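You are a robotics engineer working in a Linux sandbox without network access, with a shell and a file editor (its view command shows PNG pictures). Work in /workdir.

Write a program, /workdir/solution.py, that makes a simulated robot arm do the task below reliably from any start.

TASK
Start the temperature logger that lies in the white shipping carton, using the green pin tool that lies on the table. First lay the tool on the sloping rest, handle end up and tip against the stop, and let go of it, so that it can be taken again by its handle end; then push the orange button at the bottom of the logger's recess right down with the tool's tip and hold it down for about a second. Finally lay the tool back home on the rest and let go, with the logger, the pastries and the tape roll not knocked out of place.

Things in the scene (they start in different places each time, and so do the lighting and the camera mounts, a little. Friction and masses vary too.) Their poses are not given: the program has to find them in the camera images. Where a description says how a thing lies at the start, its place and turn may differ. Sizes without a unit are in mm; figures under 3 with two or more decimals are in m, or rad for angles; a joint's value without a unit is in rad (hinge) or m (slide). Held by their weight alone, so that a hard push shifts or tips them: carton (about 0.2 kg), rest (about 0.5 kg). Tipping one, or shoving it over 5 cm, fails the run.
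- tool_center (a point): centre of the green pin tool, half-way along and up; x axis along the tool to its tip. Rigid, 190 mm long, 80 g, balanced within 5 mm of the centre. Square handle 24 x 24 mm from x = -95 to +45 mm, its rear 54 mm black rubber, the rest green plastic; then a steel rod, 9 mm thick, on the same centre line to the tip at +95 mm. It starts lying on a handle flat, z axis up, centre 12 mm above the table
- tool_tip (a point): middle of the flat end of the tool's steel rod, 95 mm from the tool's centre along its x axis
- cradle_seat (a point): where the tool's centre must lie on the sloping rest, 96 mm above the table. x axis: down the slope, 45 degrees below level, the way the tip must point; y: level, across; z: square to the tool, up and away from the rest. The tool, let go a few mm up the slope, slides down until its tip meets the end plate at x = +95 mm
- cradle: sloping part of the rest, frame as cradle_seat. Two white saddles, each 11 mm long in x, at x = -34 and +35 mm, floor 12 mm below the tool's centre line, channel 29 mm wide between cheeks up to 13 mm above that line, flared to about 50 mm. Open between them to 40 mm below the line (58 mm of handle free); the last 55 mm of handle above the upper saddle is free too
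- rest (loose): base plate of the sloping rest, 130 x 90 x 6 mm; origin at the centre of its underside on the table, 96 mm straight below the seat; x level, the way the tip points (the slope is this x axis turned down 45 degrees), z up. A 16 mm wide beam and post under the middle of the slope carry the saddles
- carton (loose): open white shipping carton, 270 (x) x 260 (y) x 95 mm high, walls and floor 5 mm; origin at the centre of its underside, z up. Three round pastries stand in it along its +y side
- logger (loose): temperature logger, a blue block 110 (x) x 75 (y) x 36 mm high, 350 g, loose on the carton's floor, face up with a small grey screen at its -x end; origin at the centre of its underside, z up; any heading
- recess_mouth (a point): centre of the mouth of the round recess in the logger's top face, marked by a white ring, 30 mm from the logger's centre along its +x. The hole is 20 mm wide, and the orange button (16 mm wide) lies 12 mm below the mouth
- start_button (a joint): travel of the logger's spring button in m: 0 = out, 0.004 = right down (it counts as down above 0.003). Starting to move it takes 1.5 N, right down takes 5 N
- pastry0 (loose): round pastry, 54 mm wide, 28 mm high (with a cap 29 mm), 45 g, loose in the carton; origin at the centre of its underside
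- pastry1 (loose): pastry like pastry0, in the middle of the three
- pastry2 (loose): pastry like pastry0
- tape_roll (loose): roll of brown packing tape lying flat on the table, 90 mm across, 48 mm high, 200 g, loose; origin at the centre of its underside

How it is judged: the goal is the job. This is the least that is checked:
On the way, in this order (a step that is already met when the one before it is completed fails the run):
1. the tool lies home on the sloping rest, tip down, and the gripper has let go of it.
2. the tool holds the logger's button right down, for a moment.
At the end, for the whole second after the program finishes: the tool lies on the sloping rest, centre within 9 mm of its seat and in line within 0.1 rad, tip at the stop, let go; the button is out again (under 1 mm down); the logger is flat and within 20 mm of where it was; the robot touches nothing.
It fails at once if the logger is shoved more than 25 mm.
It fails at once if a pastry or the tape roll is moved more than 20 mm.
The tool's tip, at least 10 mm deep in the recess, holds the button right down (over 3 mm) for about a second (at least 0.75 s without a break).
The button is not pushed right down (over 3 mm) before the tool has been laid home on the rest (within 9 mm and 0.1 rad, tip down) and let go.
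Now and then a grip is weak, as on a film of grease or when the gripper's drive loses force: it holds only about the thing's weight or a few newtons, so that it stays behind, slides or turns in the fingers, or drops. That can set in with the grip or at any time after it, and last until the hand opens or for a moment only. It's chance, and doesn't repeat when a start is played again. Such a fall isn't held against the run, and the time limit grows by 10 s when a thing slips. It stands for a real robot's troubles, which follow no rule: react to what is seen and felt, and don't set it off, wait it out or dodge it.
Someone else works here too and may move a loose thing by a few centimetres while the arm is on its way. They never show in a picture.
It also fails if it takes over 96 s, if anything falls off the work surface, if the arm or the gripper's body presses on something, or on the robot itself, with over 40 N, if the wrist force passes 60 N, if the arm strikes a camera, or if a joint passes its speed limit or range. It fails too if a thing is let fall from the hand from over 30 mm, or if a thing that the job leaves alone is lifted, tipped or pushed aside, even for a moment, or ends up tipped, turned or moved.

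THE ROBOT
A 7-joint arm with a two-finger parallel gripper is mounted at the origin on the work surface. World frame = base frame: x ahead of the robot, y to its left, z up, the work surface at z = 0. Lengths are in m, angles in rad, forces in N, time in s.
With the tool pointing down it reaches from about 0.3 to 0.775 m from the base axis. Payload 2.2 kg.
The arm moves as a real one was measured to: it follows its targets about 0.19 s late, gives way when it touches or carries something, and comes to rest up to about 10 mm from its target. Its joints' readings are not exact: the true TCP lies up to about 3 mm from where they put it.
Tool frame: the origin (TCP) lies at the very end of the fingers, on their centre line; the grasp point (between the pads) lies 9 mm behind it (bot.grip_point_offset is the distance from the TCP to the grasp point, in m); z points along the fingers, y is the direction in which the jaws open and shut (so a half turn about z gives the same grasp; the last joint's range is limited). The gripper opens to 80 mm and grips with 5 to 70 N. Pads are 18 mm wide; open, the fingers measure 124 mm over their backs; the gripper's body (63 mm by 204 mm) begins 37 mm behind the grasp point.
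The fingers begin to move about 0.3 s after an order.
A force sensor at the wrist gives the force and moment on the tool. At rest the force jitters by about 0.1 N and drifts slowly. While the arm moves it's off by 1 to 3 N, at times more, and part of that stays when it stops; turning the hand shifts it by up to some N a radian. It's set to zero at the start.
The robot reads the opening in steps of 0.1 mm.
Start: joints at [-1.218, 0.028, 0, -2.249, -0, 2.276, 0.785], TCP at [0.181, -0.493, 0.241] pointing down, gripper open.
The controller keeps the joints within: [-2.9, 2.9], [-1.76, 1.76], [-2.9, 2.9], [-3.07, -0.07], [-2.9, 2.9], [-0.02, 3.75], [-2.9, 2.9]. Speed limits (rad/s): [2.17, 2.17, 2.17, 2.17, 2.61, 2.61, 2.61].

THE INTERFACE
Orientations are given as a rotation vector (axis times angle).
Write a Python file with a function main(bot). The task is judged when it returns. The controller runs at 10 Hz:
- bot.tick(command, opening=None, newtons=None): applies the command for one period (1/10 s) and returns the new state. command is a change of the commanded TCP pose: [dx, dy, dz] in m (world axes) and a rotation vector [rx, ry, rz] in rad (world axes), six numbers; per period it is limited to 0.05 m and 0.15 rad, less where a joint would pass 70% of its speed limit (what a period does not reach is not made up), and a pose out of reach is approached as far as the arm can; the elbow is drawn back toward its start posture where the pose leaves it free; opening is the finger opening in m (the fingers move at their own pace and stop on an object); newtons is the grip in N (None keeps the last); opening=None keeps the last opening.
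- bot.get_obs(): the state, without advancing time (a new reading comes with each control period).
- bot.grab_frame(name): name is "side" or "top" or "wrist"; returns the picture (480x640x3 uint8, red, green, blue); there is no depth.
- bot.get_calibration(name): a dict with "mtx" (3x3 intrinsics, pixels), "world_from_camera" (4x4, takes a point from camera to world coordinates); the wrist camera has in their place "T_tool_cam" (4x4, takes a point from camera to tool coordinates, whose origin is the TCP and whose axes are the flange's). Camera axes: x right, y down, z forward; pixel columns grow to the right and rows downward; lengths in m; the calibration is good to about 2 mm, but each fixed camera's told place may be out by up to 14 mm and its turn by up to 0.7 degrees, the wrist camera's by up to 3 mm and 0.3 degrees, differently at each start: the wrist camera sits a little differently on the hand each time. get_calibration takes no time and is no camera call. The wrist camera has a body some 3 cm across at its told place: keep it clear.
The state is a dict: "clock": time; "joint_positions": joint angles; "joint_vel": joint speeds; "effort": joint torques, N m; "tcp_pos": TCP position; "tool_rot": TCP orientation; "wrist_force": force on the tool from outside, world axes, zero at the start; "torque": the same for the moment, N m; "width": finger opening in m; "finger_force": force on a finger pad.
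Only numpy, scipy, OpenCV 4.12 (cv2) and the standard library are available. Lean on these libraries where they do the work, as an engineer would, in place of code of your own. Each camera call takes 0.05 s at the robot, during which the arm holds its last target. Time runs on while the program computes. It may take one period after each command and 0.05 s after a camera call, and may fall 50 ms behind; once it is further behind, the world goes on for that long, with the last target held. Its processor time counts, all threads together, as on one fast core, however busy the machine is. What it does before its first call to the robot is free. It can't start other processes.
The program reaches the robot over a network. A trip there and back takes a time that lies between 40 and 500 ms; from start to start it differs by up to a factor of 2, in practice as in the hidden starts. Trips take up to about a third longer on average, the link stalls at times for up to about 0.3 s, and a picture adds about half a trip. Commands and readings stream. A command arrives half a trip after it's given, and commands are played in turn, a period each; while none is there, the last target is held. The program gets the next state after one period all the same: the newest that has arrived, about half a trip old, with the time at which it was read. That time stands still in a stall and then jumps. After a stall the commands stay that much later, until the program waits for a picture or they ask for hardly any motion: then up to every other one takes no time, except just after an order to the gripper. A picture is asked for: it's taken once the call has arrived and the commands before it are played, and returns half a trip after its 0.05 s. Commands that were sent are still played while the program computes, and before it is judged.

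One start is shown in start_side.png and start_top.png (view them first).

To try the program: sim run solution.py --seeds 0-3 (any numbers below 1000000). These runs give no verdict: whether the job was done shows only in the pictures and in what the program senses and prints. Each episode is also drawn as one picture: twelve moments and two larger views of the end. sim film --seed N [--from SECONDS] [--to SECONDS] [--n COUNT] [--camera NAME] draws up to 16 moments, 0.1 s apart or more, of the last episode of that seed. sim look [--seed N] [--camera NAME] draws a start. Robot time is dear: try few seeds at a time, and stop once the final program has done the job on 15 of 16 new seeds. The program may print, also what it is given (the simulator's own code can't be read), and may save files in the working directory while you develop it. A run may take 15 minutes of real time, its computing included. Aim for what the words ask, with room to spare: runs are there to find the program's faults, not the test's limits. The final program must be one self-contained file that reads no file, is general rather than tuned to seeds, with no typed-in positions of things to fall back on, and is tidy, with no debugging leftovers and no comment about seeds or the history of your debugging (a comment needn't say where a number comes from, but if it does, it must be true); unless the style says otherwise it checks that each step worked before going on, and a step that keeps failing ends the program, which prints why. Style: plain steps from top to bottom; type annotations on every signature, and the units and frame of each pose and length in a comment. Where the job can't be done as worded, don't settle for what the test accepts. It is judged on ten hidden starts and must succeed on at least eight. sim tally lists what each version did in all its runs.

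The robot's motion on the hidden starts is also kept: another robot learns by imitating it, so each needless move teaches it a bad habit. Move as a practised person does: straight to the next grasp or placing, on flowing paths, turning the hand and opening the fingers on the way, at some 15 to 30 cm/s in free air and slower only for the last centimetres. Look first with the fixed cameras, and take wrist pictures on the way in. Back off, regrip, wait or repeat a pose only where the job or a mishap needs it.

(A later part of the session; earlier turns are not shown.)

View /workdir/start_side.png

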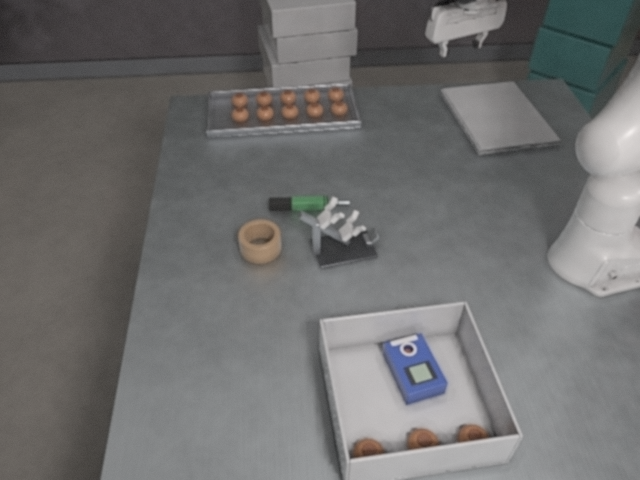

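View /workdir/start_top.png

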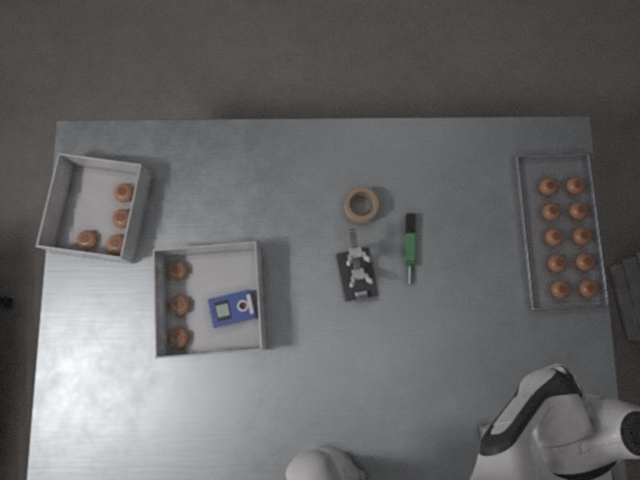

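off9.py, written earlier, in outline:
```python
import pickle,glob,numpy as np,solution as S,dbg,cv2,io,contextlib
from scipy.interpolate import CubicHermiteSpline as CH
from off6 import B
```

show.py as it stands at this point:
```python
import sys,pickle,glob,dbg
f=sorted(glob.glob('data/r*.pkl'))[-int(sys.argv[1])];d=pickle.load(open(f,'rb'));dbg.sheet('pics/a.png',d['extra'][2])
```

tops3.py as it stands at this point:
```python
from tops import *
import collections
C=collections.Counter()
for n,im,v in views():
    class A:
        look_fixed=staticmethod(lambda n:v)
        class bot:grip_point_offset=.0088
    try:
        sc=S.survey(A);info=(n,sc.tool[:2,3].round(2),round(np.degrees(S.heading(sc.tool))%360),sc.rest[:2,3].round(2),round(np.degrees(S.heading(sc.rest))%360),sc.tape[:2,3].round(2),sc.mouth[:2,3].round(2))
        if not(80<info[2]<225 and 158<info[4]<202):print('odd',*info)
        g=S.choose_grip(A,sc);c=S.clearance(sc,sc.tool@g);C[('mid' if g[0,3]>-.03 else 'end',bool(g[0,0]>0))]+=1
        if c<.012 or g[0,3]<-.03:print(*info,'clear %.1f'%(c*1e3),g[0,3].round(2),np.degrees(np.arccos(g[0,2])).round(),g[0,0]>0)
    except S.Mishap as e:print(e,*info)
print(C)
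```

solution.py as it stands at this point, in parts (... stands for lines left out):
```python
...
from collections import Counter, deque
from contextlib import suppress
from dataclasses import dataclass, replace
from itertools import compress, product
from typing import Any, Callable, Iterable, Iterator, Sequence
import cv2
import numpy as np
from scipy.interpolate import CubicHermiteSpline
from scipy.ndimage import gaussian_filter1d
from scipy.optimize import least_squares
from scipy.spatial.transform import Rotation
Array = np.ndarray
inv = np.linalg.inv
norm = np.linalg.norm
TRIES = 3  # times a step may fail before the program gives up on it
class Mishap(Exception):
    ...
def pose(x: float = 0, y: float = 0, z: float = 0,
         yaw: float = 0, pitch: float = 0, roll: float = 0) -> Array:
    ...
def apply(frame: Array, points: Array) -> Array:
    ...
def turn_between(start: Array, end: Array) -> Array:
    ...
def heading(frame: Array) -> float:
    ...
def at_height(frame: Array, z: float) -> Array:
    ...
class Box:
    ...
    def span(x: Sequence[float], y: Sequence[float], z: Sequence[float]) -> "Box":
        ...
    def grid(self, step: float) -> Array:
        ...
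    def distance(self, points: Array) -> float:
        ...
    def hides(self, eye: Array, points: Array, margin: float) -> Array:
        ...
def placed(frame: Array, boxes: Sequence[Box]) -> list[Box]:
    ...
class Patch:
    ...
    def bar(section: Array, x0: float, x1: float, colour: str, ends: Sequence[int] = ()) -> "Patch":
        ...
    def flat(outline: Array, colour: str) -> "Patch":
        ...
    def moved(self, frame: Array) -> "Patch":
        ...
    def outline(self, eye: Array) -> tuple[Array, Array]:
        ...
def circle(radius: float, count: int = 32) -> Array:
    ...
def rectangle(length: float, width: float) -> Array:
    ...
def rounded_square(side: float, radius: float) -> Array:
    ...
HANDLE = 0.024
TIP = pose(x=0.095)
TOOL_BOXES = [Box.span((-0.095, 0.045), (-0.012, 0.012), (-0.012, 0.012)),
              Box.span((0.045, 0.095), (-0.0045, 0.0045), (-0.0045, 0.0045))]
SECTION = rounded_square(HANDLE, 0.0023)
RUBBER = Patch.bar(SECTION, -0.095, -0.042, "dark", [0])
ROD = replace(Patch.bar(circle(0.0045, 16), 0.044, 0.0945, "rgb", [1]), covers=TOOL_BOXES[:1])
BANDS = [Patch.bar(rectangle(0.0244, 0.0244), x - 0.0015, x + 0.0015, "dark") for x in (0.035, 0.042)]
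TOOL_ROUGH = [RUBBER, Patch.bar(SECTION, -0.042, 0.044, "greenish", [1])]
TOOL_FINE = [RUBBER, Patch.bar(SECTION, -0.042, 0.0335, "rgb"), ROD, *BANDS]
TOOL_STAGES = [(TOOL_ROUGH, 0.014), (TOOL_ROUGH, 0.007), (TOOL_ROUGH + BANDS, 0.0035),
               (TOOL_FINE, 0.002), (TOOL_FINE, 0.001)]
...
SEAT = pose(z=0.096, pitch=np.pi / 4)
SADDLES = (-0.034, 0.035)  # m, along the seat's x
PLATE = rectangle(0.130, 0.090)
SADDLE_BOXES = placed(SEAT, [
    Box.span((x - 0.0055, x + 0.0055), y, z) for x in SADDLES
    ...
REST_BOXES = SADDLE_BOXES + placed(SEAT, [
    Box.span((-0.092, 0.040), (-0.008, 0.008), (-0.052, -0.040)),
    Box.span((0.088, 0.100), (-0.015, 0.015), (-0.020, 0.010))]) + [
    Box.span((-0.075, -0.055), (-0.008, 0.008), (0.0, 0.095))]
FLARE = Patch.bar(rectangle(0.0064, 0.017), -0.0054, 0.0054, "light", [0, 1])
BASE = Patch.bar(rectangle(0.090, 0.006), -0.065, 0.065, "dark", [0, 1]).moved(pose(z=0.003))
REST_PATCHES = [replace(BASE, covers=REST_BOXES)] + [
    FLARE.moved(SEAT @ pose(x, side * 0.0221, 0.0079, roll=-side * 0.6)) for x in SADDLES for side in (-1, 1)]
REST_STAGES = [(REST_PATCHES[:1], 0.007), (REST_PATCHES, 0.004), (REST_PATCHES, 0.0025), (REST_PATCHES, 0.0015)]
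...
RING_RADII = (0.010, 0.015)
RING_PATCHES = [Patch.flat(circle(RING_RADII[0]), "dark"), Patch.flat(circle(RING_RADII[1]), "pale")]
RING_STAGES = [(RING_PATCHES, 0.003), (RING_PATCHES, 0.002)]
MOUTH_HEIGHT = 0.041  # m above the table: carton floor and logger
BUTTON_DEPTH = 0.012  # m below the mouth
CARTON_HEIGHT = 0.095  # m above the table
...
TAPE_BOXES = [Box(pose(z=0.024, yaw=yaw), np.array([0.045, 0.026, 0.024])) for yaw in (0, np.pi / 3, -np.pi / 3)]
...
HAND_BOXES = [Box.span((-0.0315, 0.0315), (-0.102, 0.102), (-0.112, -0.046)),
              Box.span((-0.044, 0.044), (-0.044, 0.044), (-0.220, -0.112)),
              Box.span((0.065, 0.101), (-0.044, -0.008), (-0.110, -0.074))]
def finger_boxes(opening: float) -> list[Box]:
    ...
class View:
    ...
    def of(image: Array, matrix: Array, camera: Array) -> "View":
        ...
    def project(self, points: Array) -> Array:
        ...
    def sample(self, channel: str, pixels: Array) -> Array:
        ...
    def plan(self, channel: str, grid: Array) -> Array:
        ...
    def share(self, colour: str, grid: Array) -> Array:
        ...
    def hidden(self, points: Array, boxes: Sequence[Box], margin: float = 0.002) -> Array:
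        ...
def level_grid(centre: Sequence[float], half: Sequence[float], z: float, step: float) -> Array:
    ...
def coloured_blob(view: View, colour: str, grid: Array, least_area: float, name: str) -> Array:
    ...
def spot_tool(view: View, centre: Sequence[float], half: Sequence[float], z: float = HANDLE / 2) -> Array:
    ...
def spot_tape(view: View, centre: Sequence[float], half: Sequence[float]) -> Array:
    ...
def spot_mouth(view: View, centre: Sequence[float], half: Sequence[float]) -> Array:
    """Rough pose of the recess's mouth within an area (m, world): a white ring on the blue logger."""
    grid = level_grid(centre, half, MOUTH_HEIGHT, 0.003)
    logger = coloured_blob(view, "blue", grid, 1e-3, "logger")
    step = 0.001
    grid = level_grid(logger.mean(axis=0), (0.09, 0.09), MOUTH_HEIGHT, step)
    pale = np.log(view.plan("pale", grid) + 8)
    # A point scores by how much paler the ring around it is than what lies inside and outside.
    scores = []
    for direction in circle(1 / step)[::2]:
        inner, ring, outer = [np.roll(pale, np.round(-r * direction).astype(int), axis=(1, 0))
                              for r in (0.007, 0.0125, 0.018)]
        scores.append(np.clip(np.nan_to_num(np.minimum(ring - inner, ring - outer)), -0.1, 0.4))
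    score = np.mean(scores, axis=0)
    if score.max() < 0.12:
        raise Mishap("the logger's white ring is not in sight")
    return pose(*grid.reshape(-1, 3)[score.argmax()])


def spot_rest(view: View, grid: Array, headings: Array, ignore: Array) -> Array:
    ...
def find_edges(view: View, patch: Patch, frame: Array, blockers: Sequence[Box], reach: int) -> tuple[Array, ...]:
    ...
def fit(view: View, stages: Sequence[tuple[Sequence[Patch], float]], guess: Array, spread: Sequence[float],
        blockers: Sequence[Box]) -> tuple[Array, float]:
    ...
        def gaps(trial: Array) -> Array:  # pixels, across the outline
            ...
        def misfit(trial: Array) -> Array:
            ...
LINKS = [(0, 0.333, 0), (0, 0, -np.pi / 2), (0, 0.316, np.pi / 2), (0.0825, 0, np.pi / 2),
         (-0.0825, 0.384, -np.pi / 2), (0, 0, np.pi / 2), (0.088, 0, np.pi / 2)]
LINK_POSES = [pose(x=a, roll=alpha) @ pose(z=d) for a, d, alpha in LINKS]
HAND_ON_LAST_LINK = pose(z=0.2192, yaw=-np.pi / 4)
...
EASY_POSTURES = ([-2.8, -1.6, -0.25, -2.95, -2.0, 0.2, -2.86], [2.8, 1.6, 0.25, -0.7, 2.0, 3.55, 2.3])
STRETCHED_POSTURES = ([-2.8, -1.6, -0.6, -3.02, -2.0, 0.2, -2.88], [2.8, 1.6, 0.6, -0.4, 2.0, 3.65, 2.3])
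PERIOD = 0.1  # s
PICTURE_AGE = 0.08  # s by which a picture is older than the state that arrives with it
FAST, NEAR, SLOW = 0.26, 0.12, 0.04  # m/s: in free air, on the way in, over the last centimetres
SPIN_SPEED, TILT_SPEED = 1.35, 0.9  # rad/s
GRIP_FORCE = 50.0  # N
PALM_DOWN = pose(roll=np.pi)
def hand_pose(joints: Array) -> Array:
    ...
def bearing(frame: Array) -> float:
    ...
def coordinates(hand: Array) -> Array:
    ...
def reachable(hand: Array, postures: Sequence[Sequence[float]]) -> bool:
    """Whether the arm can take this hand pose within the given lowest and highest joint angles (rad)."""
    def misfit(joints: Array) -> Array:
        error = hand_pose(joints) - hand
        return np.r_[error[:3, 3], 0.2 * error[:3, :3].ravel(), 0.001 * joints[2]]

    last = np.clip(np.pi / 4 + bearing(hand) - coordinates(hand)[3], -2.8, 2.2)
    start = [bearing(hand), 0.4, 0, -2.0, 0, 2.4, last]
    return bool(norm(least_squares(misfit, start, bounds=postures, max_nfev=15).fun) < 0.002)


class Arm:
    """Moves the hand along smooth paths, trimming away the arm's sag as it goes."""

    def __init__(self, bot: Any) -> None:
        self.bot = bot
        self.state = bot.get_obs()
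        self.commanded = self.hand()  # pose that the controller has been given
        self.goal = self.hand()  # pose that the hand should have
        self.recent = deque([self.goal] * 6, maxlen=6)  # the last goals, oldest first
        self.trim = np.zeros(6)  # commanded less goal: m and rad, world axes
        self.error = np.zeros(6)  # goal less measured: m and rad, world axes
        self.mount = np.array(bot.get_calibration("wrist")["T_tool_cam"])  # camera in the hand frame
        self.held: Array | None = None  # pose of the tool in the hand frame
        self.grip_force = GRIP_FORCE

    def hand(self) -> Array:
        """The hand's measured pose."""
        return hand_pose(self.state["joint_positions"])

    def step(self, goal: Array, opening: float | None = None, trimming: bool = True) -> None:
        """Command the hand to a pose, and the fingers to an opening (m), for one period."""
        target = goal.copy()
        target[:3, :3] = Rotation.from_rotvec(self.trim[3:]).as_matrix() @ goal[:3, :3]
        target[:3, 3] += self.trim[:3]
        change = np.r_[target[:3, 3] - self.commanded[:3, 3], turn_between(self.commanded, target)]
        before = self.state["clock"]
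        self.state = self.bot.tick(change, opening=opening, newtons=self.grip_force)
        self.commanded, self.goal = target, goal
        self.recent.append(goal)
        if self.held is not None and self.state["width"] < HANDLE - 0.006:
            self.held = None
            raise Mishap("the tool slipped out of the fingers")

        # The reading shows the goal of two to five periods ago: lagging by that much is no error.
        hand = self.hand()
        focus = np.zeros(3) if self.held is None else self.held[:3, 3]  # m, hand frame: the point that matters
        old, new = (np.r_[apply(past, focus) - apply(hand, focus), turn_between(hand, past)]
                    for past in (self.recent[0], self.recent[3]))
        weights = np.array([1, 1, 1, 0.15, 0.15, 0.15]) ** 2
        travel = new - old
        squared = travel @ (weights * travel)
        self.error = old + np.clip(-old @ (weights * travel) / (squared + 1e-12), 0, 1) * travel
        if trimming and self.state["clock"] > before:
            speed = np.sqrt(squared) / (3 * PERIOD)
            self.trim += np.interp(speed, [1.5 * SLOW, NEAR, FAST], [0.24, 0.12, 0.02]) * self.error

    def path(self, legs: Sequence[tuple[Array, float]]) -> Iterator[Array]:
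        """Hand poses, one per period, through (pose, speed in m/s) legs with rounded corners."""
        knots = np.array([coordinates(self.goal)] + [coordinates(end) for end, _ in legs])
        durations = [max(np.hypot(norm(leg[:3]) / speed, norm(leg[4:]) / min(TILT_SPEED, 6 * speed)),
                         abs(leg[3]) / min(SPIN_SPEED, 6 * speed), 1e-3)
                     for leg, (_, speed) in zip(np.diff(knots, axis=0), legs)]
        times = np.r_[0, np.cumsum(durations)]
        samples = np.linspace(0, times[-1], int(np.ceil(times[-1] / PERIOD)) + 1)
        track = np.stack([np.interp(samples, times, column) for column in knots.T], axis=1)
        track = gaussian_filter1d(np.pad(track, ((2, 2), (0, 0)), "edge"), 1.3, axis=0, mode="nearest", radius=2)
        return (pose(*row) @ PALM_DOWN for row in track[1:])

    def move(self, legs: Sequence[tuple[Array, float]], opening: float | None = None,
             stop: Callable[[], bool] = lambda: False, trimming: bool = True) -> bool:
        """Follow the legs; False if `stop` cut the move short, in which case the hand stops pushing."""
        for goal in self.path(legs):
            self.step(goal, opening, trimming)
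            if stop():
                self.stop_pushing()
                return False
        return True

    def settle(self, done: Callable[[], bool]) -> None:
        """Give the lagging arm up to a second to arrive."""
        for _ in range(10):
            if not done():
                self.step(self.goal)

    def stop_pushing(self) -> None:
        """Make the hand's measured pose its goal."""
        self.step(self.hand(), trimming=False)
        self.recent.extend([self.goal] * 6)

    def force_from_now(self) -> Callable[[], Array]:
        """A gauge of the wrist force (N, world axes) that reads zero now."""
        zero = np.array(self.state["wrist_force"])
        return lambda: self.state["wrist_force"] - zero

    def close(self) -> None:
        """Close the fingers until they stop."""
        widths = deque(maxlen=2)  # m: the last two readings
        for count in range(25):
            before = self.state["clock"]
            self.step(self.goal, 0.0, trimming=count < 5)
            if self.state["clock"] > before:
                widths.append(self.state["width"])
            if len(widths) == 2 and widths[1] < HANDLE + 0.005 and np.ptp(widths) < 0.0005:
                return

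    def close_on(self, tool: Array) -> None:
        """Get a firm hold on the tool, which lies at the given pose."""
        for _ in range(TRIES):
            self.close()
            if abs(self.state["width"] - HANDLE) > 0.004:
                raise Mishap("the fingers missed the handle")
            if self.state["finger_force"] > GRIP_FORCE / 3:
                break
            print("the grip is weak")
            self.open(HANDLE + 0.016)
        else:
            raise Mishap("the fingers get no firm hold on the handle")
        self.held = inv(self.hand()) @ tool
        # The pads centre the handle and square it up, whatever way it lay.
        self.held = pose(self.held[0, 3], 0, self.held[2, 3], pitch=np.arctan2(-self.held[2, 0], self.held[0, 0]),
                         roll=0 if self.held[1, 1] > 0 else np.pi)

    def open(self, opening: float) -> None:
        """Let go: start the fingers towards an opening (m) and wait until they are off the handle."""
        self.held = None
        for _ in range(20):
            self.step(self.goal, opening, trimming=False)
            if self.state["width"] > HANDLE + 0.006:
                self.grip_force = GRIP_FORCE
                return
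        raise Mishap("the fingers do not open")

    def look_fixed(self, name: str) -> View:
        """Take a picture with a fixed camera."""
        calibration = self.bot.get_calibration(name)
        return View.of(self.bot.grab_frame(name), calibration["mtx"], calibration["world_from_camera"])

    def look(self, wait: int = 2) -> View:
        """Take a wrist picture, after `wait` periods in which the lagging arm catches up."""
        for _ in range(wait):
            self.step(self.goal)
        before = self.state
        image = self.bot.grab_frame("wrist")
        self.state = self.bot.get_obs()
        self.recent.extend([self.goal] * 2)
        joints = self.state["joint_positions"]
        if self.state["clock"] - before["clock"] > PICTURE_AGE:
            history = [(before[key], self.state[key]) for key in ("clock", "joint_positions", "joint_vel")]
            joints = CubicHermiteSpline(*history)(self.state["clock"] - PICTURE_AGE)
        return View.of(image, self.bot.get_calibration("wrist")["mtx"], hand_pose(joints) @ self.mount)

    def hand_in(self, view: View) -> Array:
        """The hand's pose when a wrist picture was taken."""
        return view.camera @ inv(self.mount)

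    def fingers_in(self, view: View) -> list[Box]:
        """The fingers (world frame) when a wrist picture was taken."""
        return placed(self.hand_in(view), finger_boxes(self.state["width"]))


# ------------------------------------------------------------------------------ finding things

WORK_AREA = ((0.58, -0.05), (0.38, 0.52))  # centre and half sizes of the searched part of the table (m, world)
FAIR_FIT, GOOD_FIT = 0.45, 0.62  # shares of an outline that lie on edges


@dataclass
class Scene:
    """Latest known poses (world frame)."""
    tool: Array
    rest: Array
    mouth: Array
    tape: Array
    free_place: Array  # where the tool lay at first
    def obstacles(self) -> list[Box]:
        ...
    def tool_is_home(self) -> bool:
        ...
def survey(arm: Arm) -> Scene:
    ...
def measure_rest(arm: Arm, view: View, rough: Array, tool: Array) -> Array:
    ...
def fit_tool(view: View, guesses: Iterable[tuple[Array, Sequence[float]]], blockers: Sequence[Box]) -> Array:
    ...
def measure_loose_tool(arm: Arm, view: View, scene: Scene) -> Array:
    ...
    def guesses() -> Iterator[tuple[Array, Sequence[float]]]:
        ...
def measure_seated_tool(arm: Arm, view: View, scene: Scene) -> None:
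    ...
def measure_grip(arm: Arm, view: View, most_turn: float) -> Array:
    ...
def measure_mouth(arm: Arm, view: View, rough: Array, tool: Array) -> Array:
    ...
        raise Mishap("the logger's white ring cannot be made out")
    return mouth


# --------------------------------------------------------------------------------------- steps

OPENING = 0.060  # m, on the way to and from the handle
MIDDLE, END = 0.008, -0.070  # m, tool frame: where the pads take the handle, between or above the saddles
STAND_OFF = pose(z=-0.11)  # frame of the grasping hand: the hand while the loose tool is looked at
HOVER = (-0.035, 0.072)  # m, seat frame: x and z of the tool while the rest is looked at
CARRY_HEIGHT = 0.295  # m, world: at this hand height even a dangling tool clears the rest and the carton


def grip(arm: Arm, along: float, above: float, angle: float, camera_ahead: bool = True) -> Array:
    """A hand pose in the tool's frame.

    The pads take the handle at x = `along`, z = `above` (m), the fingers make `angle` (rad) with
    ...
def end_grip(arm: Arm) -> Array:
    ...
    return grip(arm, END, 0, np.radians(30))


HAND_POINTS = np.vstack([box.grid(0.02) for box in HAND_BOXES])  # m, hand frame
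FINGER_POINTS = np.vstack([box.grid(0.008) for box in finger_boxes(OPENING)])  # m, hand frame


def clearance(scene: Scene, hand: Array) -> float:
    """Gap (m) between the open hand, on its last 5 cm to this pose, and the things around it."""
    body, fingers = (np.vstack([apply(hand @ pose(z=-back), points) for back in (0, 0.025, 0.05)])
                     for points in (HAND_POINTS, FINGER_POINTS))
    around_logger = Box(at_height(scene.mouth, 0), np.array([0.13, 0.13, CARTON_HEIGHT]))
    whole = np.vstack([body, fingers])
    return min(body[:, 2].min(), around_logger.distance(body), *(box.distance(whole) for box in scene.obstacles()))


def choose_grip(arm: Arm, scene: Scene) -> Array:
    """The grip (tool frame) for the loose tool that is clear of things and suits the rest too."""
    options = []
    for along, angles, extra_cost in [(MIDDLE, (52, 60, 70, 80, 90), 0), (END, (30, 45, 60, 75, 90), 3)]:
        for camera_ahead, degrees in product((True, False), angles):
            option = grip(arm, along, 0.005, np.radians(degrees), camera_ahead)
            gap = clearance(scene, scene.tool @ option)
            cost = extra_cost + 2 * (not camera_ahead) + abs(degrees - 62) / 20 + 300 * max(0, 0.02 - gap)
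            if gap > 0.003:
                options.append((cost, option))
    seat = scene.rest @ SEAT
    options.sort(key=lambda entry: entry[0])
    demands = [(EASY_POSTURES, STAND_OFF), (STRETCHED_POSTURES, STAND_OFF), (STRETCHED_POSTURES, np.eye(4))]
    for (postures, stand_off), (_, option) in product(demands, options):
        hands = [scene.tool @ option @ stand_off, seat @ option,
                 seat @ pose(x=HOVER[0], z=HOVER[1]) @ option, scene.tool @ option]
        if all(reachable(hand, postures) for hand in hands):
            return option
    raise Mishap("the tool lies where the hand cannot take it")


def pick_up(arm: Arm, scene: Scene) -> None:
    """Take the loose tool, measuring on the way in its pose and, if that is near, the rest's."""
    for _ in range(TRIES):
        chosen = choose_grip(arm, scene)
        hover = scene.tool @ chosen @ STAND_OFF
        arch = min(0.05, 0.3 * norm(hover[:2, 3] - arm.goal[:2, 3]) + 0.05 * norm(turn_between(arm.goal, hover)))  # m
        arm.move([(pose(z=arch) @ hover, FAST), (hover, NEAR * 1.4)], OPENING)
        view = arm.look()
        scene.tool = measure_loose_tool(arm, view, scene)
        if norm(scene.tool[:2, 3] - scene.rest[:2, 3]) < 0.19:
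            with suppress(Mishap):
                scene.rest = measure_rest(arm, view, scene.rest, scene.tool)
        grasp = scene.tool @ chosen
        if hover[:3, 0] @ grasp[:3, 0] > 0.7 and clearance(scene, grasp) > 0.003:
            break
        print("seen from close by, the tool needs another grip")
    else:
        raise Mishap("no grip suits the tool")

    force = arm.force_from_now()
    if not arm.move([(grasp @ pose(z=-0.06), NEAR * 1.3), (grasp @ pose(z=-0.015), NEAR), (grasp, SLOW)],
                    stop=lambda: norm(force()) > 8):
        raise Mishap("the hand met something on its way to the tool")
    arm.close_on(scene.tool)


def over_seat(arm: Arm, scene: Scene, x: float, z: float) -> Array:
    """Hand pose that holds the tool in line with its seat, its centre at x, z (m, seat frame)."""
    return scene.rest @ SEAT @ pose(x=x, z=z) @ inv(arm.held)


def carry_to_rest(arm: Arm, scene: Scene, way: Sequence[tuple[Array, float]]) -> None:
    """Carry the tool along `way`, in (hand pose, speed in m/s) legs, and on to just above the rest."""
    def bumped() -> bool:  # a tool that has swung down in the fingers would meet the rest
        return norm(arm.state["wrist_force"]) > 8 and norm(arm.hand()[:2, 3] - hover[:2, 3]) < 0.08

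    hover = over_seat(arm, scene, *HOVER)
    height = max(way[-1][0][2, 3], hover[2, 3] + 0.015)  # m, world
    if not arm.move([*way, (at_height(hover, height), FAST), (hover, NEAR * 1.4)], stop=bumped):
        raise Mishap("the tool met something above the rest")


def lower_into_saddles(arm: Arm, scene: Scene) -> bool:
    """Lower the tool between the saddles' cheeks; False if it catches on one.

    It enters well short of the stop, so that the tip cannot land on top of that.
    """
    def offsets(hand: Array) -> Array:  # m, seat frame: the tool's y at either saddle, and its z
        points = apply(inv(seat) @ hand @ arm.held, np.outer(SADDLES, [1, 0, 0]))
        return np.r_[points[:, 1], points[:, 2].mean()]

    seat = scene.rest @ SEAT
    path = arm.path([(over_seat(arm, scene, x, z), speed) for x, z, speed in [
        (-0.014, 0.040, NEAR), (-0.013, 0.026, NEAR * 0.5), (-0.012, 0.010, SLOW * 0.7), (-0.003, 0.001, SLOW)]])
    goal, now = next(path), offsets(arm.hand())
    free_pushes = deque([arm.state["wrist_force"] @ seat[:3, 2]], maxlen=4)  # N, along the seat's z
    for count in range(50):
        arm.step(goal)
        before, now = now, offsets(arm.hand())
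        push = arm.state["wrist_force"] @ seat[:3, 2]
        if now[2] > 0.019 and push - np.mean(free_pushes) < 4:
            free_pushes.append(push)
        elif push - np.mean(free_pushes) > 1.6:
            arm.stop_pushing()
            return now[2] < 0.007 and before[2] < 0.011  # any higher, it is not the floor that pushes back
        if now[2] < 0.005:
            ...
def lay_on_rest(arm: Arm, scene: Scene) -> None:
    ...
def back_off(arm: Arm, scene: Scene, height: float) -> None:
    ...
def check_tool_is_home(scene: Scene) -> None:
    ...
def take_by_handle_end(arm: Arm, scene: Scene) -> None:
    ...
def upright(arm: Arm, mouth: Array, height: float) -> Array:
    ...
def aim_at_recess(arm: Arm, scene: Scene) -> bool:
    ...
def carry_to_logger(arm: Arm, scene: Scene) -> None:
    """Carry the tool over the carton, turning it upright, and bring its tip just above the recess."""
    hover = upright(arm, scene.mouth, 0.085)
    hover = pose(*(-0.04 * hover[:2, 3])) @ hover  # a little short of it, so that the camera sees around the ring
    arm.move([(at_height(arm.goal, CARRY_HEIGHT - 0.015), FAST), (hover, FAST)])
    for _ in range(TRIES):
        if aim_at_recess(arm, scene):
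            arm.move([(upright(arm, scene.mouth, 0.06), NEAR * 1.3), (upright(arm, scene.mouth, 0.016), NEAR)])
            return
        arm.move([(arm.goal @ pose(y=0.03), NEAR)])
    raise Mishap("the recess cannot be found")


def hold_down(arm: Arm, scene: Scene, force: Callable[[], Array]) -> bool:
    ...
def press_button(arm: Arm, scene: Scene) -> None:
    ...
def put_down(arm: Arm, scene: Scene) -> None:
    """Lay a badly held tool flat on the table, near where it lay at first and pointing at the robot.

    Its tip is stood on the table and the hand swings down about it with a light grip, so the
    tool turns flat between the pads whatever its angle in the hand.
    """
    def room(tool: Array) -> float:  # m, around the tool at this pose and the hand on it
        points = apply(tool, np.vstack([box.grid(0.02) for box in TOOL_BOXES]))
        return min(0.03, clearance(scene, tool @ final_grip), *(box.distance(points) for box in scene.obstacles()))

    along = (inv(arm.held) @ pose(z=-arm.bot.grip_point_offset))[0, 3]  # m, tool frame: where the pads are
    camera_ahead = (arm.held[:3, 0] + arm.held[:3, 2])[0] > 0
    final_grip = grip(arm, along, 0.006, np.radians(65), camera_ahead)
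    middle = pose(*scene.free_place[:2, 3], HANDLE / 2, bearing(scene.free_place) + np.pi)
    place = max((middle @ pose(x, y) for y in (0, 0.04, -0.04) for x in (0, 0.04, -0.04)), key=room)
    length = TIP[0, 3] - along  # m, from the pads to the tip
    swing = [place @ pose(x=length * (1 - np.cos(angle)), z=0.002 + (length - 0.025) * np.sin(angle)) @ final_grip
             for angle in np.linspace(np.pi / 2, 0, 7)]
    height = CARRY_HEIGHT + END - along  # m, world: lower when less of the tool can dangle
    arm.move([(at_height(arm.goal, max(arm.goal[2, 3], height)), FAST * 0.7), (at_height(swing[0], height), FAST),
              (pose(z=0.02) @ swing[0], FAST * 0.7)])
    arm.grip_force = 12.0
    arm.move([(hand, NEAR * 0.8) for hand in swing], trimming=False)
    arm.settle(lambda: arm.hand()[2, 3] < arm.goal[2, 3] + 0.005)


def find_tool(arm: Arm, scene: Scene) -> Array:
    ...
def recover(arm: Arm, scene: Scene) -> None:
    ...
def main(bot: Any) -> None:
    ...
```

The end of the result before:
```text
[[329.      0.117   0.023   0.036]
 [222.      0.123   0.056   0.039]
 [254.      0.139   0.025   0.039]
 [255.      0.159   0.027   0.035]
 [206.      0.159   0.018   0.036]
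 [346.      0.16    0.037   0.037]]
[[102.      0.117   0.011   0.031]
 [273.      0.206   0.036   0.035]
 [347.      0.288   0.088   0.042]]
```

```bash
cd /workdir && python - <<'E'
import pickle,glob,numpy as np
out=[]
for f in sorted(glob.glob('data/r*.pkl')):
    d=pickle.load(open(f,'rb'));R=[p for im,p in d['extra'][2] if len(p) and np.ptp(p,axis=0).max()<70]
    if R:out.append(((R[0].max(0)+R[0].min(0))/2).round().astype(int).tolist()+[len(R[0])])
print(out)
E
cat > edit.py <<'E'
s=open('solution.py').read()
def between(a,b,new):
    global s
    i=s.index(a);j=s.index(b,i) if b else len(s);s=s[:i]+new+s[j:]
def rep(a,b):
    global s
    assert s.count(a)==1,a;s=s.replace(a,b)
rep("score.max() < 0.12:","score.max() < 0.06:")
rep('''MIDDLE, END = 0.008, -0.070  # m, tool frame: where the pads take the handle, between or above the saddles
''','''# Where the pads take the handle (m, along the tool's x). MIDDLE lies between the saddles and END above them.
FRONT, MIDDLE, END = 0.030, 0.008, -0.070
''')
between('def clearance(','def over_seat(','''def clearance(scene: Scene, hand: Array) -> float:
    """Gap (m) between the things around and the open hand, as it comes in to this pose and rises from it."""
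    sweep = [hand] + [moved for way in (0.025, 0.05) for moved in (hand @ pose(z=-way), pose(z=way) @ hand)]
    body, fingers = (np.vstack([apply(frame, points) for frame in sweep]) for points in (HAND_POINTS, FINGER_POINTS))
    around_logger = Box(at_height(scene.mouth, 0), np.array([0.13, 0.13, CARTON_HEIGHT]))
    whole = np.vstack([body, fingers])
    return min(body[:, 2].min(), around_logger.distance(body), *(box.distance(whole) for box in scene.obstacles()))


def clear_grips(arm: Arm, scene: Scene, kinds: Sequence[tuple[float, Sequence[int], float]]) -> list[Array]:
    """Grips (tool frame) on the loose tool that keep clear of things, best first.

    Each kind is a place on the handle (m), the fingers' angles to try (degrees) and an extra cost.
    """
    options = []
    for along, angles, extra_cost in kinds:
        for camera_ahead, degrees in product((True, False), angles):
            option = grip(arm, along, 0.005, np.radians(degrees), camera_ahead)
            gap = clearance(scene, scene.tool @ option)
            cost = extra_cost + 2 * (not camera_ahead) + abs(degrees - 62) / 20 + 300 * max(0, 0.02 - gap)
            if gap > 0.008:
                options.append((cost, option))
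    return [option for _, option in sorted(options, key=lambda entry: entry[0])]


def choose_grip(arm: Arm, scene: Scene) -> tuple[Array, bool]:
    """A grip (tool frame) for the loose tool, and whether the tool can be laid on the rest with it."""
    seat = scene.rest @ SEAT
    options = clear_grips(arm, scene, [(MIDDLE, (52, 60, 70, 80, 90), 0), (END, (45, 60, 75, 90), 3)])
    demands = [(EASY_POSTURES, STAND_OFF), (STRETCHED_POSTURES, STAND_OFF), (STRETCHED_POSTURES, np.eye(4))]
    for (postures, stand_off), option in product(demands, options):
        hands = [scene.tool @ option @ stand_off, seat @ option,
                 seat @ pose(x=HOVER[0], z=HOVER[1]) @ option, scene.tool @ option]
        if all(reachable(hand, postures) for hand in hands):
            return option, True
    options = clear_grips(arm, scene, [(FRONT, (90, 105, 120, 130), 0), (END, (30, 45, 60, 90), 2)])
    for (postures, stand_off), option in product(demands, options):
        if all(reachable(scene.tool @ option @ offset, postures) for offset in (stand_off, np.eye(4))):
            return option, False
    raise Mishap("the tool lies where the hand cannot take it")


def look_at_loose_tool(arm: Arm, scene: Scene, hover: Array) -> None:
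    """Go to the hand pose `hover`, opening the fingers, and measure the tool and what stands near it."""
    arch = min(0.05, 0.3 * norm(hover[:2, 3] - arm.goal[:2, 3]) + 0.05 * norm(turn_between(arm.goal, hover)))  # m
    arm.move([(pose(z=arch) @ hover, FAST), (hover, NEAR * 1.4)], OPENING)
    view = arm.look()
    scene.tool = measure_loose_tool(arm, view, scene)
    # A neighbour that this picture does not show keeps its last known pose.
    if norm(scene.tool[:2, 3] - scene.rest[:2, 3]) < 0.19:
        with suppress(Mishap):
            scene.rest = measure_rest(arm, view, scene.rest, scene.tool)
    with suppress(Mishap):
        scene.tape = spot_tape(view, scene.tape[:2, 3], (0.12, 0.12))


def draw_clear(arm: Arm, scene: Scene) -> None:
    """Set the held tool down a little to one side, where there is room to take it by its middle."""
    level = pose(*scene.tool[:2, 3], HANDLE / 2, heading(scene.tool))
    middle_grip = grip(arm, MIDDLE, 0.005, np.radians(60))
    place = max((level @ pose(0.03, y) for y in (0.07, -0.07)), key=lambda tool: clearance(scene, tool @ middle_grip))
    hand, lift = place @ inv(arm.held), pose(z=scene.tool[2, 3] + 0.005)
    arm.move([(lift @ arm.goal, NEAR), (lift @ hand, NEAR * 1.4), (hand, SLOW)])
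    arm.open(OPENING)
    arm.move([(hand @ pose(z=-0.05), NEAR * 1.4)])
    scene.tool = scene.free_place = place


def pick_up(arm: Arm, scene: Scene) -> None:
    """Take the loose tool with a grip that suits the rest; if it is hemmed in, draw it clear first."""
    for _ in range(TRIES + 1):
        chosen, suits_rest = choose_grip(arm, scene)
        hover = scene.tool @ chosen @ STAND_OFF
        look_at_loose_tool(arm, scene, hover)
        grasp = scene.tool @ chosen
        if hover[:3, 0] @ grasp[:3, 0] < 0.7 or clearance(scene, grasp) < 0.005:
            print("seen from close by, the tool needs another grip")
            continue
        force = arm.force_from_now()
        if not arm.move([(grasp @ pose(z=-0.06), NEAR * 1.3), (grasp @ pose(z=-0.015), NEAR), (grasp, SLOW)],
                        stop=lambda: norm(force()) > 8):
            raise Mishap("the hand met something on its way to the tool")
        arm.close_on(scene.tool)
        if suits_rest:
            return
        print("the tool is hemmed in: drawing it clear")
        draw_clear(arm, scene)
    raise Mishap("no grip suits the tool")


''')
rep("    free_place: Array  # where the tool lay at first","    free_place: Array  # where the tool has lain on the table")
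rep("near where it lay at first and pointing","near where it lay before and pointing")
open('solution.py','w').write(s)
s=open('tops3.py').read()
s=s.replace("g=S.choose_grip(A,sc)","t=time.process_time();g,ok=S.choose_grip(A,sc);t=time.process_time()-t").replace("import collections","import collections,time").replace("'mid' if","'draw' if not ok else 'mid' if").replace("if c<.012 or g[0,3]<-.03:print(*info,","if not ok or t>.4:print(*info,round(t,2),").replace("80<info[2]","55<info[2]")
open('tops3.py','w').write(s)
E
python edit.py; python tops3.py; cat > off17.py <<'E'
import pickle,glob,numpy as np,solution as S,cv2
from off9 import view
np.set_printoptions(precision=1,suppress=True,linewidth=200,sign=' ',floatmode='fixed')
ims=[]
for f in sorted(glob.glob('data/r*.pkl')):
    d=pickle.load(open(f,'rb'));P=d['pics'];c=d['cal']['top']
    class A:look_fixed=staticmethod(lambda n:S.View.of(P[0][1],c['mtx'],c['world_from_camera']))
    sc=S.survey(A);a,v=view(d,P[1]);px=v.project(sc.tape[:3,3]+[0,0,.04])
    try:r=S.spot_tape(v,sc.tape[:2,3],(.12,.12));e=(r-sc.tape)[:2,3]*1e3
    except S.Mishap:r=None;e='none'
    print(f[12:-4],'dist %.2f'%S.norm((sc.tool-sc.tape)[:2,3]),px.round(),e)
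E
python off17.py
```

```text
[[362, 89, 38], [363, 75, 60], [357, 67, 62], [344, 80, 64], [330, 91, 64], [341, 92, 63], [325, 113, 64], [348, 81, 62], [342, 102, 43], [361, 87, 42], [254, 104, 64], [331, 59, 64], [350, 83, 59], [332, 71, 64], [331, 315, 24], [332, 71, 64], [333, 57, 64], [338, 89, 64], [362, 87, 42], [339, 64, 64], [358, 95, 44], [357, 94, 46], [360, 84, 58], [335, 96, 64]]
253 [ 0.57 -0.27] 199 [ 0.58 -0.13] 185 [ 0.74 -0.1 ] [0.55 0.21] 0.22 clear 28.7 0.03 120.0 False
263 [ 0.61 -0.27] 210 [ 0.6  -0.13] 195 [ 0.77 -0.11] [0.42 0.12] 0.22 clear 23.3 0.03 105.0 False
the tool lies where the hand cannot take it 264 [ 0.61 -0.25] 150 [ 0.61 -0.12] 175 [ 0.74 -0.19] [0.5  0.29]
282 [ 0.59 -0.41] 146 [0.44 0.02] 190 [ 0.74 -0.14] [0.65 0.21] 0.44 clear 41.2 0.01 70.0 True
286 [ 0.61 -0.28] 165 [ 0.45 -0.1 ] 180 [ 0.7  -0.18] [0.63 0.05] 0.18 clear 17.9 0.03 90.0 True
the tool lies where the hand cannot take it 303 [ 0.52 -0.22] 178 [ 0.5  -0.13] 180 [ 0.77 -0.09] [0.58 0.09]
315 [ 0.65 -0.28] 216 [ 0.57 -0.15] 180 [ 0.72 -0.13] [0.64 0.13] 0.21 clear 18.9 0.03 105.0 False
327 [ 0.44 -0.22] 112 [ 0.59 -0.23] 175 [ 0.76 -0.08] [0.66 0.16] 0.19 clear 23.4 0.03 105.0 True
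337 [ 0.62 -0.37] 170 [ 0.47 -0.01] 170 [ 0.75 -0.16] [0.56 0.26] 0.45 clear 41.2 0.01 70.0 True
346 [ 0.55 -0.23] 193 [ 0.5  -0.09] 175 [ 0.78 -0.09] [0.49 0.23] 0.19 clear 17.3 0.02 130.0 False
347 [ 0.59 -0.31] 188 [ 0.61 -0.2 ] 185 [ 0.77 -0.13] [0.5  0.08] 0.19 clear 14.7 0.03 120.0 False
Counter({('mid', True): 88, ('mid', False): 40, ('end', True): 7, ('end', False): 5, ('draw', False): 5, ('draw', True): 2})
7792.2 dist 0.24 [ 557.0  779.0] none
8147.7 dist 0.27 [762.0 -97.0] none
8148.1 dist 0.18 [ 662.0  472.0] none
8159.5 dist 0.20 [ 515.0  695.0] none
8161.3 dist 0.21 [ 565.0  711.0] none
8761.5 dist 0.20 [ 575.0  832.0] none
8764.0 dist 0.18 [ 728.0  507.0] none
8764.4 dist 0.22 [-490.0 -318.0] none
8765.1 dist 0.27 [ 131.0  386.0] [ 24.0 -24.0]
8909.4 dist 0.33 [ 830.0  956.0] none
8909.6 dist 0.28 [ 752.0  782.0] none
8913.0 dist 0.39 [ 1144.0   356.0] none
8959.9 dist 0.25 [ 621.0  821.0] none
9545.7 dist 0.39 [ 1118.0   521.0] none
9546.7 dist 0.25 [ 621.0  821.0] none
9547.3 dist 0.29 [-5536.0 -4641.0] none
9547.8 dist 0.32 [  644.0  1440.0] none
9662.9 dist 0.29 [-7627.0 -6364.0] none
9685.0 dist 0.39 [ 1125.0   524.0] none
9712.2 dist 0.32 [  644.0  1440.0] none
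9776.6 dist 0.39 [ 1144.0   356.0] none
0038.2 dist 0.39 [-1170.0  -201.0] none
0039.3 dist 0.25 [-25172.0 -43307.0] none
0192.1 dist 0.25 [-25071.0 -43303.0] none
0195.2 dist 0.39 [ 1146.0   356.0] none
0201.2 dist 0.29 [-1790.0 -1962.0] none
```

```bash
cd /workdir && cat > edit.py <<'E'
s=open('solution.py').read()
def rep(a,b):
    global s
    assert s.count(a)==1,a;s=s.replace(a,b)
rep('''def clearance(scene: Scene, hand: Array) -> float:
    """Gap (m) between the things around and the open hand, as it comes in to this pose and rises from it."""
    sweep = [hand] + [moved for way in (0.025, 0.05) for moved in (hand @ pose(z=-way), pose(z=way) @ hand)]
''','''def clearance(scene: Scene, hand: Array, rise: float = FULL_RISE) -> float:
    """Gap (m) between the things around and the open hand, as it comes in to this pose and rises by `rise` (m)."""
    sweep = [hand] + [moved for part in (0.5, 1) for moved in (hand @ pose(z=-0.05 * part), pose(z=rise * part) @ hand)]
''')
rep('''CARRY_HEIGHT = 0.295''','''FULL_RISE, LOW_RISE = 0.05, 0.017  # m, straight up off the table: to carry the tool away, or only to shift it
CARRY_HEIGHT = 0.295''')
rep('''def clear_grips(arm: Arm, scene: Scene, kinds: Sequence[tuple[float, Sequence[int], float]]) -> list[Array]:
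    """Grips (tool frame) on the loose tool that keep clear of things, best first.
''','''def clear_grips(arm: Arm, scene: Scene, kinds: Sequence[tuple[float, Sequence[int], float]],
                rise: float) -> list[Array]:
    """Grips (tool frame) on the loose tool that keep clear of things up to a rise (m), best first.
''')
rep("gap = clearance(scene, scene.tool @ option)","gap = clearance(scene, scene.tool @ option, rise)")
rep("(END, (45, 60, 75, 90), 3)])","(END, (45, 60, 75, 90), 3)], FULL_RISE)")
rep('''    options = clear_grips(arm, scene, [(FRONT, (90, 105, 120, 130), 0), (END, (30, 45, 60, 90), 2)])
''','''    options = clear_grips(arm, scene, [(along, (45, 60, 75, 90, 105, 120, 130), 0) for along in (FRONT, MIDDLE, END)],
                          LOW_RISE)
''')
rep('''    # A neighbour that this picture does not show keeps its last known pose.
    if norm(scene.tool[:2, 3] - scene.rest[:2, 3]) < 0.19:
        with suppress(Mishap):
            scene.rest = measure_rest(arm, view, scene.rest, scene.tool)
    with suppress(Mishap):
        scene.tape = spot_tape(view, scene.tape[:2, 3], (0.12, 0.12))
''','''    if norm(scene.tool[:2, 3] - scene.rest[:2, 3]) < 0.19:
        with suppress(Mishap):  # out of the picture, the rest keeps its last known pose
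            scene.rest = measure_rest(arm, view, scene.rest, scene.tool)
''')
rep("measure the tool and what stands near it.","measure the tool and, if it is near, the rest.")
rep("level @ pose(0.03, y) for y in (0.07, -0.07)","level @ pose(y=y) for y in (0.07, -0.07)")
rep("pose(z=scene.tool[2, 3] + 0.005)","pose(z=LOW_RISE + scene.tool[2, 3] - HANDLE / 2)")
rep('''        if hover[:3, 0] @ grasp[:3, 0] < 0.7 or clearance(scene, grasp) < 0.005:
''','''        gap = clearance(scene, grasp, FULL_RISE if suits_rest else LOW_RISE)
        if hover[:3, 0] @ grasp[:3, 0] < 0.7 or gap < 0.005:
''')
rep("-0.04 * hover[:2, 3]","-0.015 * hover[:2, 3]")
open('solution.py','w').write(s)
E
python edit.py; sed -i 's/c=S.clearance(sc,sc.tool@g)/c=S.clearance(sc,sc.tool@g,.05 if ok else .017)/' tops3.py; python tops3.py; echo "# c" >> dev.py; sim run dev.py --seeds 347,214,217,303 > o.txt; grep -v -e 'fit ' -e held -e ' open ' o.txt; sim tally | tail -2
```

```text
253 [ 0.57 -0.27] 199 [ 0.58 -0.13] 185 [ 0.74 -0.1 ] [0.55 0.21] 0.33 clear 26.6 0.03 120.0 False
263 [ 0.61 -0.27] 210 [ 0.6  -0.13] 195 [ 0.77 -0.11] [0.42 0.12] 0.34 clear 22.1 0.03 105.0 False
the tool lies where the hand cannot take it 264 [ 0.61 -0.25] 150 [ 0.61 -0.12] 175 [ 0.74 -0.19] [0.5  0.29]
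282 [ 0.59 -0.41] 146 [0.44 0.02] 190 [ 0.74 -0.14] [0.65 0.21] 0.45 clear 41.2 0.01 70.0 True
286 [ 0.61 -0.28] 165 [ 0.45 -0.1 ] 180 [ 0.7  -0.18] [0.63 0.05] 0.31 clear 17.9 0.03 90.0 True
303 [ 0.52 -0.22] 178 [ 0.5  -0.13] 180 [ 0.77 -0.09] [0.58 0.09] 0.37 clear 8.6 -0.07 60.0 True
315 [ 0.65 -0.28] 216 [ 0.57 -0.15] 180 [ 0.72 -0.13] [0.64 0.13] 0.31 clear 25.1 0.03 105.0 False
327 [ 0.44 -0.22] 112 [ 0.59 -0.23] 175 [ 0.76 -0.08] [0.66 0.16] 0.34 clear 22.2 0.03 105.0 True
337 [ 0.62 -0.37] 170 [ 0.47 -0.01] 170 [ 0.75 -0.16] [0.56 0.26] 0.48 clear 41.2 0.01 70.0 True
346 [ 0.55 -0.23] 193 [ 0.5  -0.09] 175 [ 0.78 -0.09] [0.49 0.23] 0.34 clear 12.0 -0.07 60.0 True
347 [ 0.59 -0.31] 188 [ 0.61 -0.2 ] 185 [ 0.77 -0.13] [0.5  0.08] 0.33 clear 15.8 0.02 130.0 False
Counter({('mid', True): 88, ('mid', False): 40, ('end', True): 7, ('end', False): 5, ('draw', False): 4, ('draw', True): 4})
seed 347: ran (51.63 s, 2.19 s of it while the program computed)
  peaks (forces smoothed over 0.04 s; joint_speed as a share of its limit): {'wrist_N': 10.54, 'joint_speed': 0.62}
  printed:
    0.0 pick_up
      5.8 close_on err [-5.5  3.1 -1.2] [0.2 0.3 0.1] F [0.4 1.3 1.2] w 0.023738000000000002 ff 49.6 q [-0.98  0.79  0.52 -2.03  0.94  3.16 -0.91]
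    the tool is hemmed in: drawing it clear
      13.2 close_on err [-0.9  1.2 -0.1] [ 0.3  0.1 -0. ] F [0.4 1.  0.2] w 0.023738000000000002 ff 49.8 q [-0.46  1.01 -0.12 -1.3  -0.12  2.02  0.23]
    13.2 carry_to_rest
    15.6 lay_on_rest
    16.1 lower_into_saddles
       seat offset [-4.4  0.6  2. ]
    19.4 back_off
    23.3 take_by_handle_end
      25.3 close_on err [-0.3  1.  -2.4] [-0.1  0.5  0.1] F [-2.3  0.7  1.9] w 0.023452 ff 50.0 q [-0.36  0.73  0.11 -1.43 -0.18  1.91 -2.58]
      !! 26.2 measure_grip: the tool has shifted in the fingers
      !! 26.4 take_by_handle_end: the tool slipped out of the fingers
    mishap at 26.4 s: the tool slipped out of the fingers
    26.4 recover
    28.1 find_tool
    28.4 back_off
    30.7 take_by_handle_end
      33.1 close_on err [-6.7  3.3  0.7] [0.  1.  0.1] F [-2.   0.6  0.9] w 0.023595 ff 49.1 q [-0.29  0.76 -0.01 -1.37 -0.06  1.89 -2.63]
    34.0 carry_to_logger
    37.8 press_button
    41.5 carry_to_rest
    44.5 lay_on_rest
    45.0 lower_into_saddles
       seat offset [-1.9 -0.6  4.9]
    48.9 back_off
    done at 50.2 s: the logger is started and the tool lies home on the rest
    /workdir/data/r1799221086.3.pkl
seed 214: ran (41.91 s, 1.18 s of it while the program computed)
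  peaks (forces smoothed over 0.04 s; joint_speed as a share of its limit): {'wrist_N': 8.09, 'joint_speed': 0.53}; upsets: ['pin_tool was moved 24 mm at 2.3 s']
  printed:
    0.0 pick_up
      7.3 close_on err [ 2.7 -0.6 -0.8] [ 0.  -0.1  0. ] F [0.8 0.5 0.2] w 0.023595 ff 37.5 q [-0.54  0.97  0.   -1.35 -0.19  1.82 -2.62]
    7.3 carry_to_rest
      !! 8.0 carry_to_rest: the tool slipped out of the fingers
    mishap at 8.0 s: the tool slipped out of the fingers
    8.0 recover
    9.8 find_tool
    10.2 pick_up
      14.2 close_on err [ 0.5 -0.5 -2.5] [0.  0.1 0. ] F [0.9 0.7 0.5] w 0.023738000000000002 ff 49.8 q [-0.5   0.77 -0.1  -1.73 -0.15  2.02 -2.67]
    14.2 carry_to_rest
    16.5 lay_on_rest
    16.9 lower_into_saddles
       seat offset [-3.1 -1.7  3.9]
    20.6 back_off
    22.5 take_by_handle_end
      24.5 close_on err [-2.2  2.1  1.1] [ 0.5 -0.6 -0.1] F [0.2 0.6 0.8] w 0.023452 ff 49.8 q [-0.3   0.5   0.02 -1.83 -0.11  2.06 -2.53]
    25.4 carry_to_logger
    29.2 press_button
    32.8 carry_to_rest
    35.9 lay_on_rest
    36.2 lower_into_saddles
       seat offset [-5.5 -0.3  4.8]
    39.2 back_off
    done at 40.5 s: the logger is started and the tool lies home on the rest
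    /workdir/data/r1799221073.3.pkl
seed 217: ran (35.12 s, 0.95 s of it while the program computed)
  peaks (forces smoothed over 0.04 s; joint_speed as a share of its limit): {'wrist_N': 8.18, 'joint_speed': 0.53}
  printed:
    0.0 pick_up
      7.0 close_on err [1.2 0.2 1.8] [0.2 0.4 0.2] F [ 0.4 -0.2 -0.8] w 0.023738000000000002 ff 49.5 q [-0.6   0.84  0.11 -1.62  0.    1.95 -2.19]
    7.0 carry_to_rest
    9.6 lay_on_rest
    10.1 lower_into_saddles
       seat offset [-0.7  0.4  3.3]
    13.9 back_off
    15.8 take_by_handle_end
      17.8 close_on err [-3.9  0.1  1.5] [-0.  -0.  -0.2] F [0.1 0.1 0. ] w 0.023452 ff 50.0 q [-0.04  0.87  0.01 -1.19 -0.04  1.79 -2.35]
    18.7 carry_to_logger
    22.4 press_button
    26.0 carry_to_rest
    28.8 lay_on_rest
    29.4 lower_into_saddles
       seat offset [-6.9 -1.3  1. ]
    32.3 back_off
    done at 33.7 s: the logger is started and the tool lies home on the rest
    /workdir/data/r1799221062.8.pkl
seed 303: ran (13.27 s, 1.52 s of it while the program computed)
  peaks (forces smoothed over 0.04 s; joint_speed as a share of its limit): {'wrist_N': 12.36, 'joint_speed': 0.6}
  printed:
    0.0 pick_up
      !! 6.4 pick_up: the hand met something on its way to the tool
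    mishap at 6.4 s: the hand met something on its way to the tool
    6.4 recover
    7.5 find_tool
    7.9 pick_up
      !! 7.9 pick_up: the tool lies where the hand cannot take it
    mishap at 7.9 s: the tool lies where the hand cannot take it
    7.9 recover
    9.3 find_tool
    9.8 pick_up
      !! 9.8 pick_up: the tool lies where the hand cannot take it
    mishap at 9.8 s: the tool lies where the hand cannot take it
    9.8 recover
    11.2 find_tool
    11.6 pick_up
      !! 11.6 pick_up: the tool lies where the hand cannot take it
    mishap at 11.6 s: the tool lies where the hand cannot take it
    giving up after 3 tries: the tool lies where the hand cannot take it
    /workdir/data/r1799221040.6.pkl
seed 214 drawn, picture: /workdir/pics/film_47_214.png
seed 217 drawn, picture: /workdir/pics/film_47_217.png
seed 303 drawn, picture: /workdir/pics/film_47_303.png
seed 347 drawn, picture: /workdir/pics/film_47_347.png
4 run
version 14, dev.py: 4 runs, on seeds 214,217,303,347; peak wrist force 12 N, highest fall 2 mm, largest shift of a thing to be left alone 2 mm
The program as it stands hasn't run.
```

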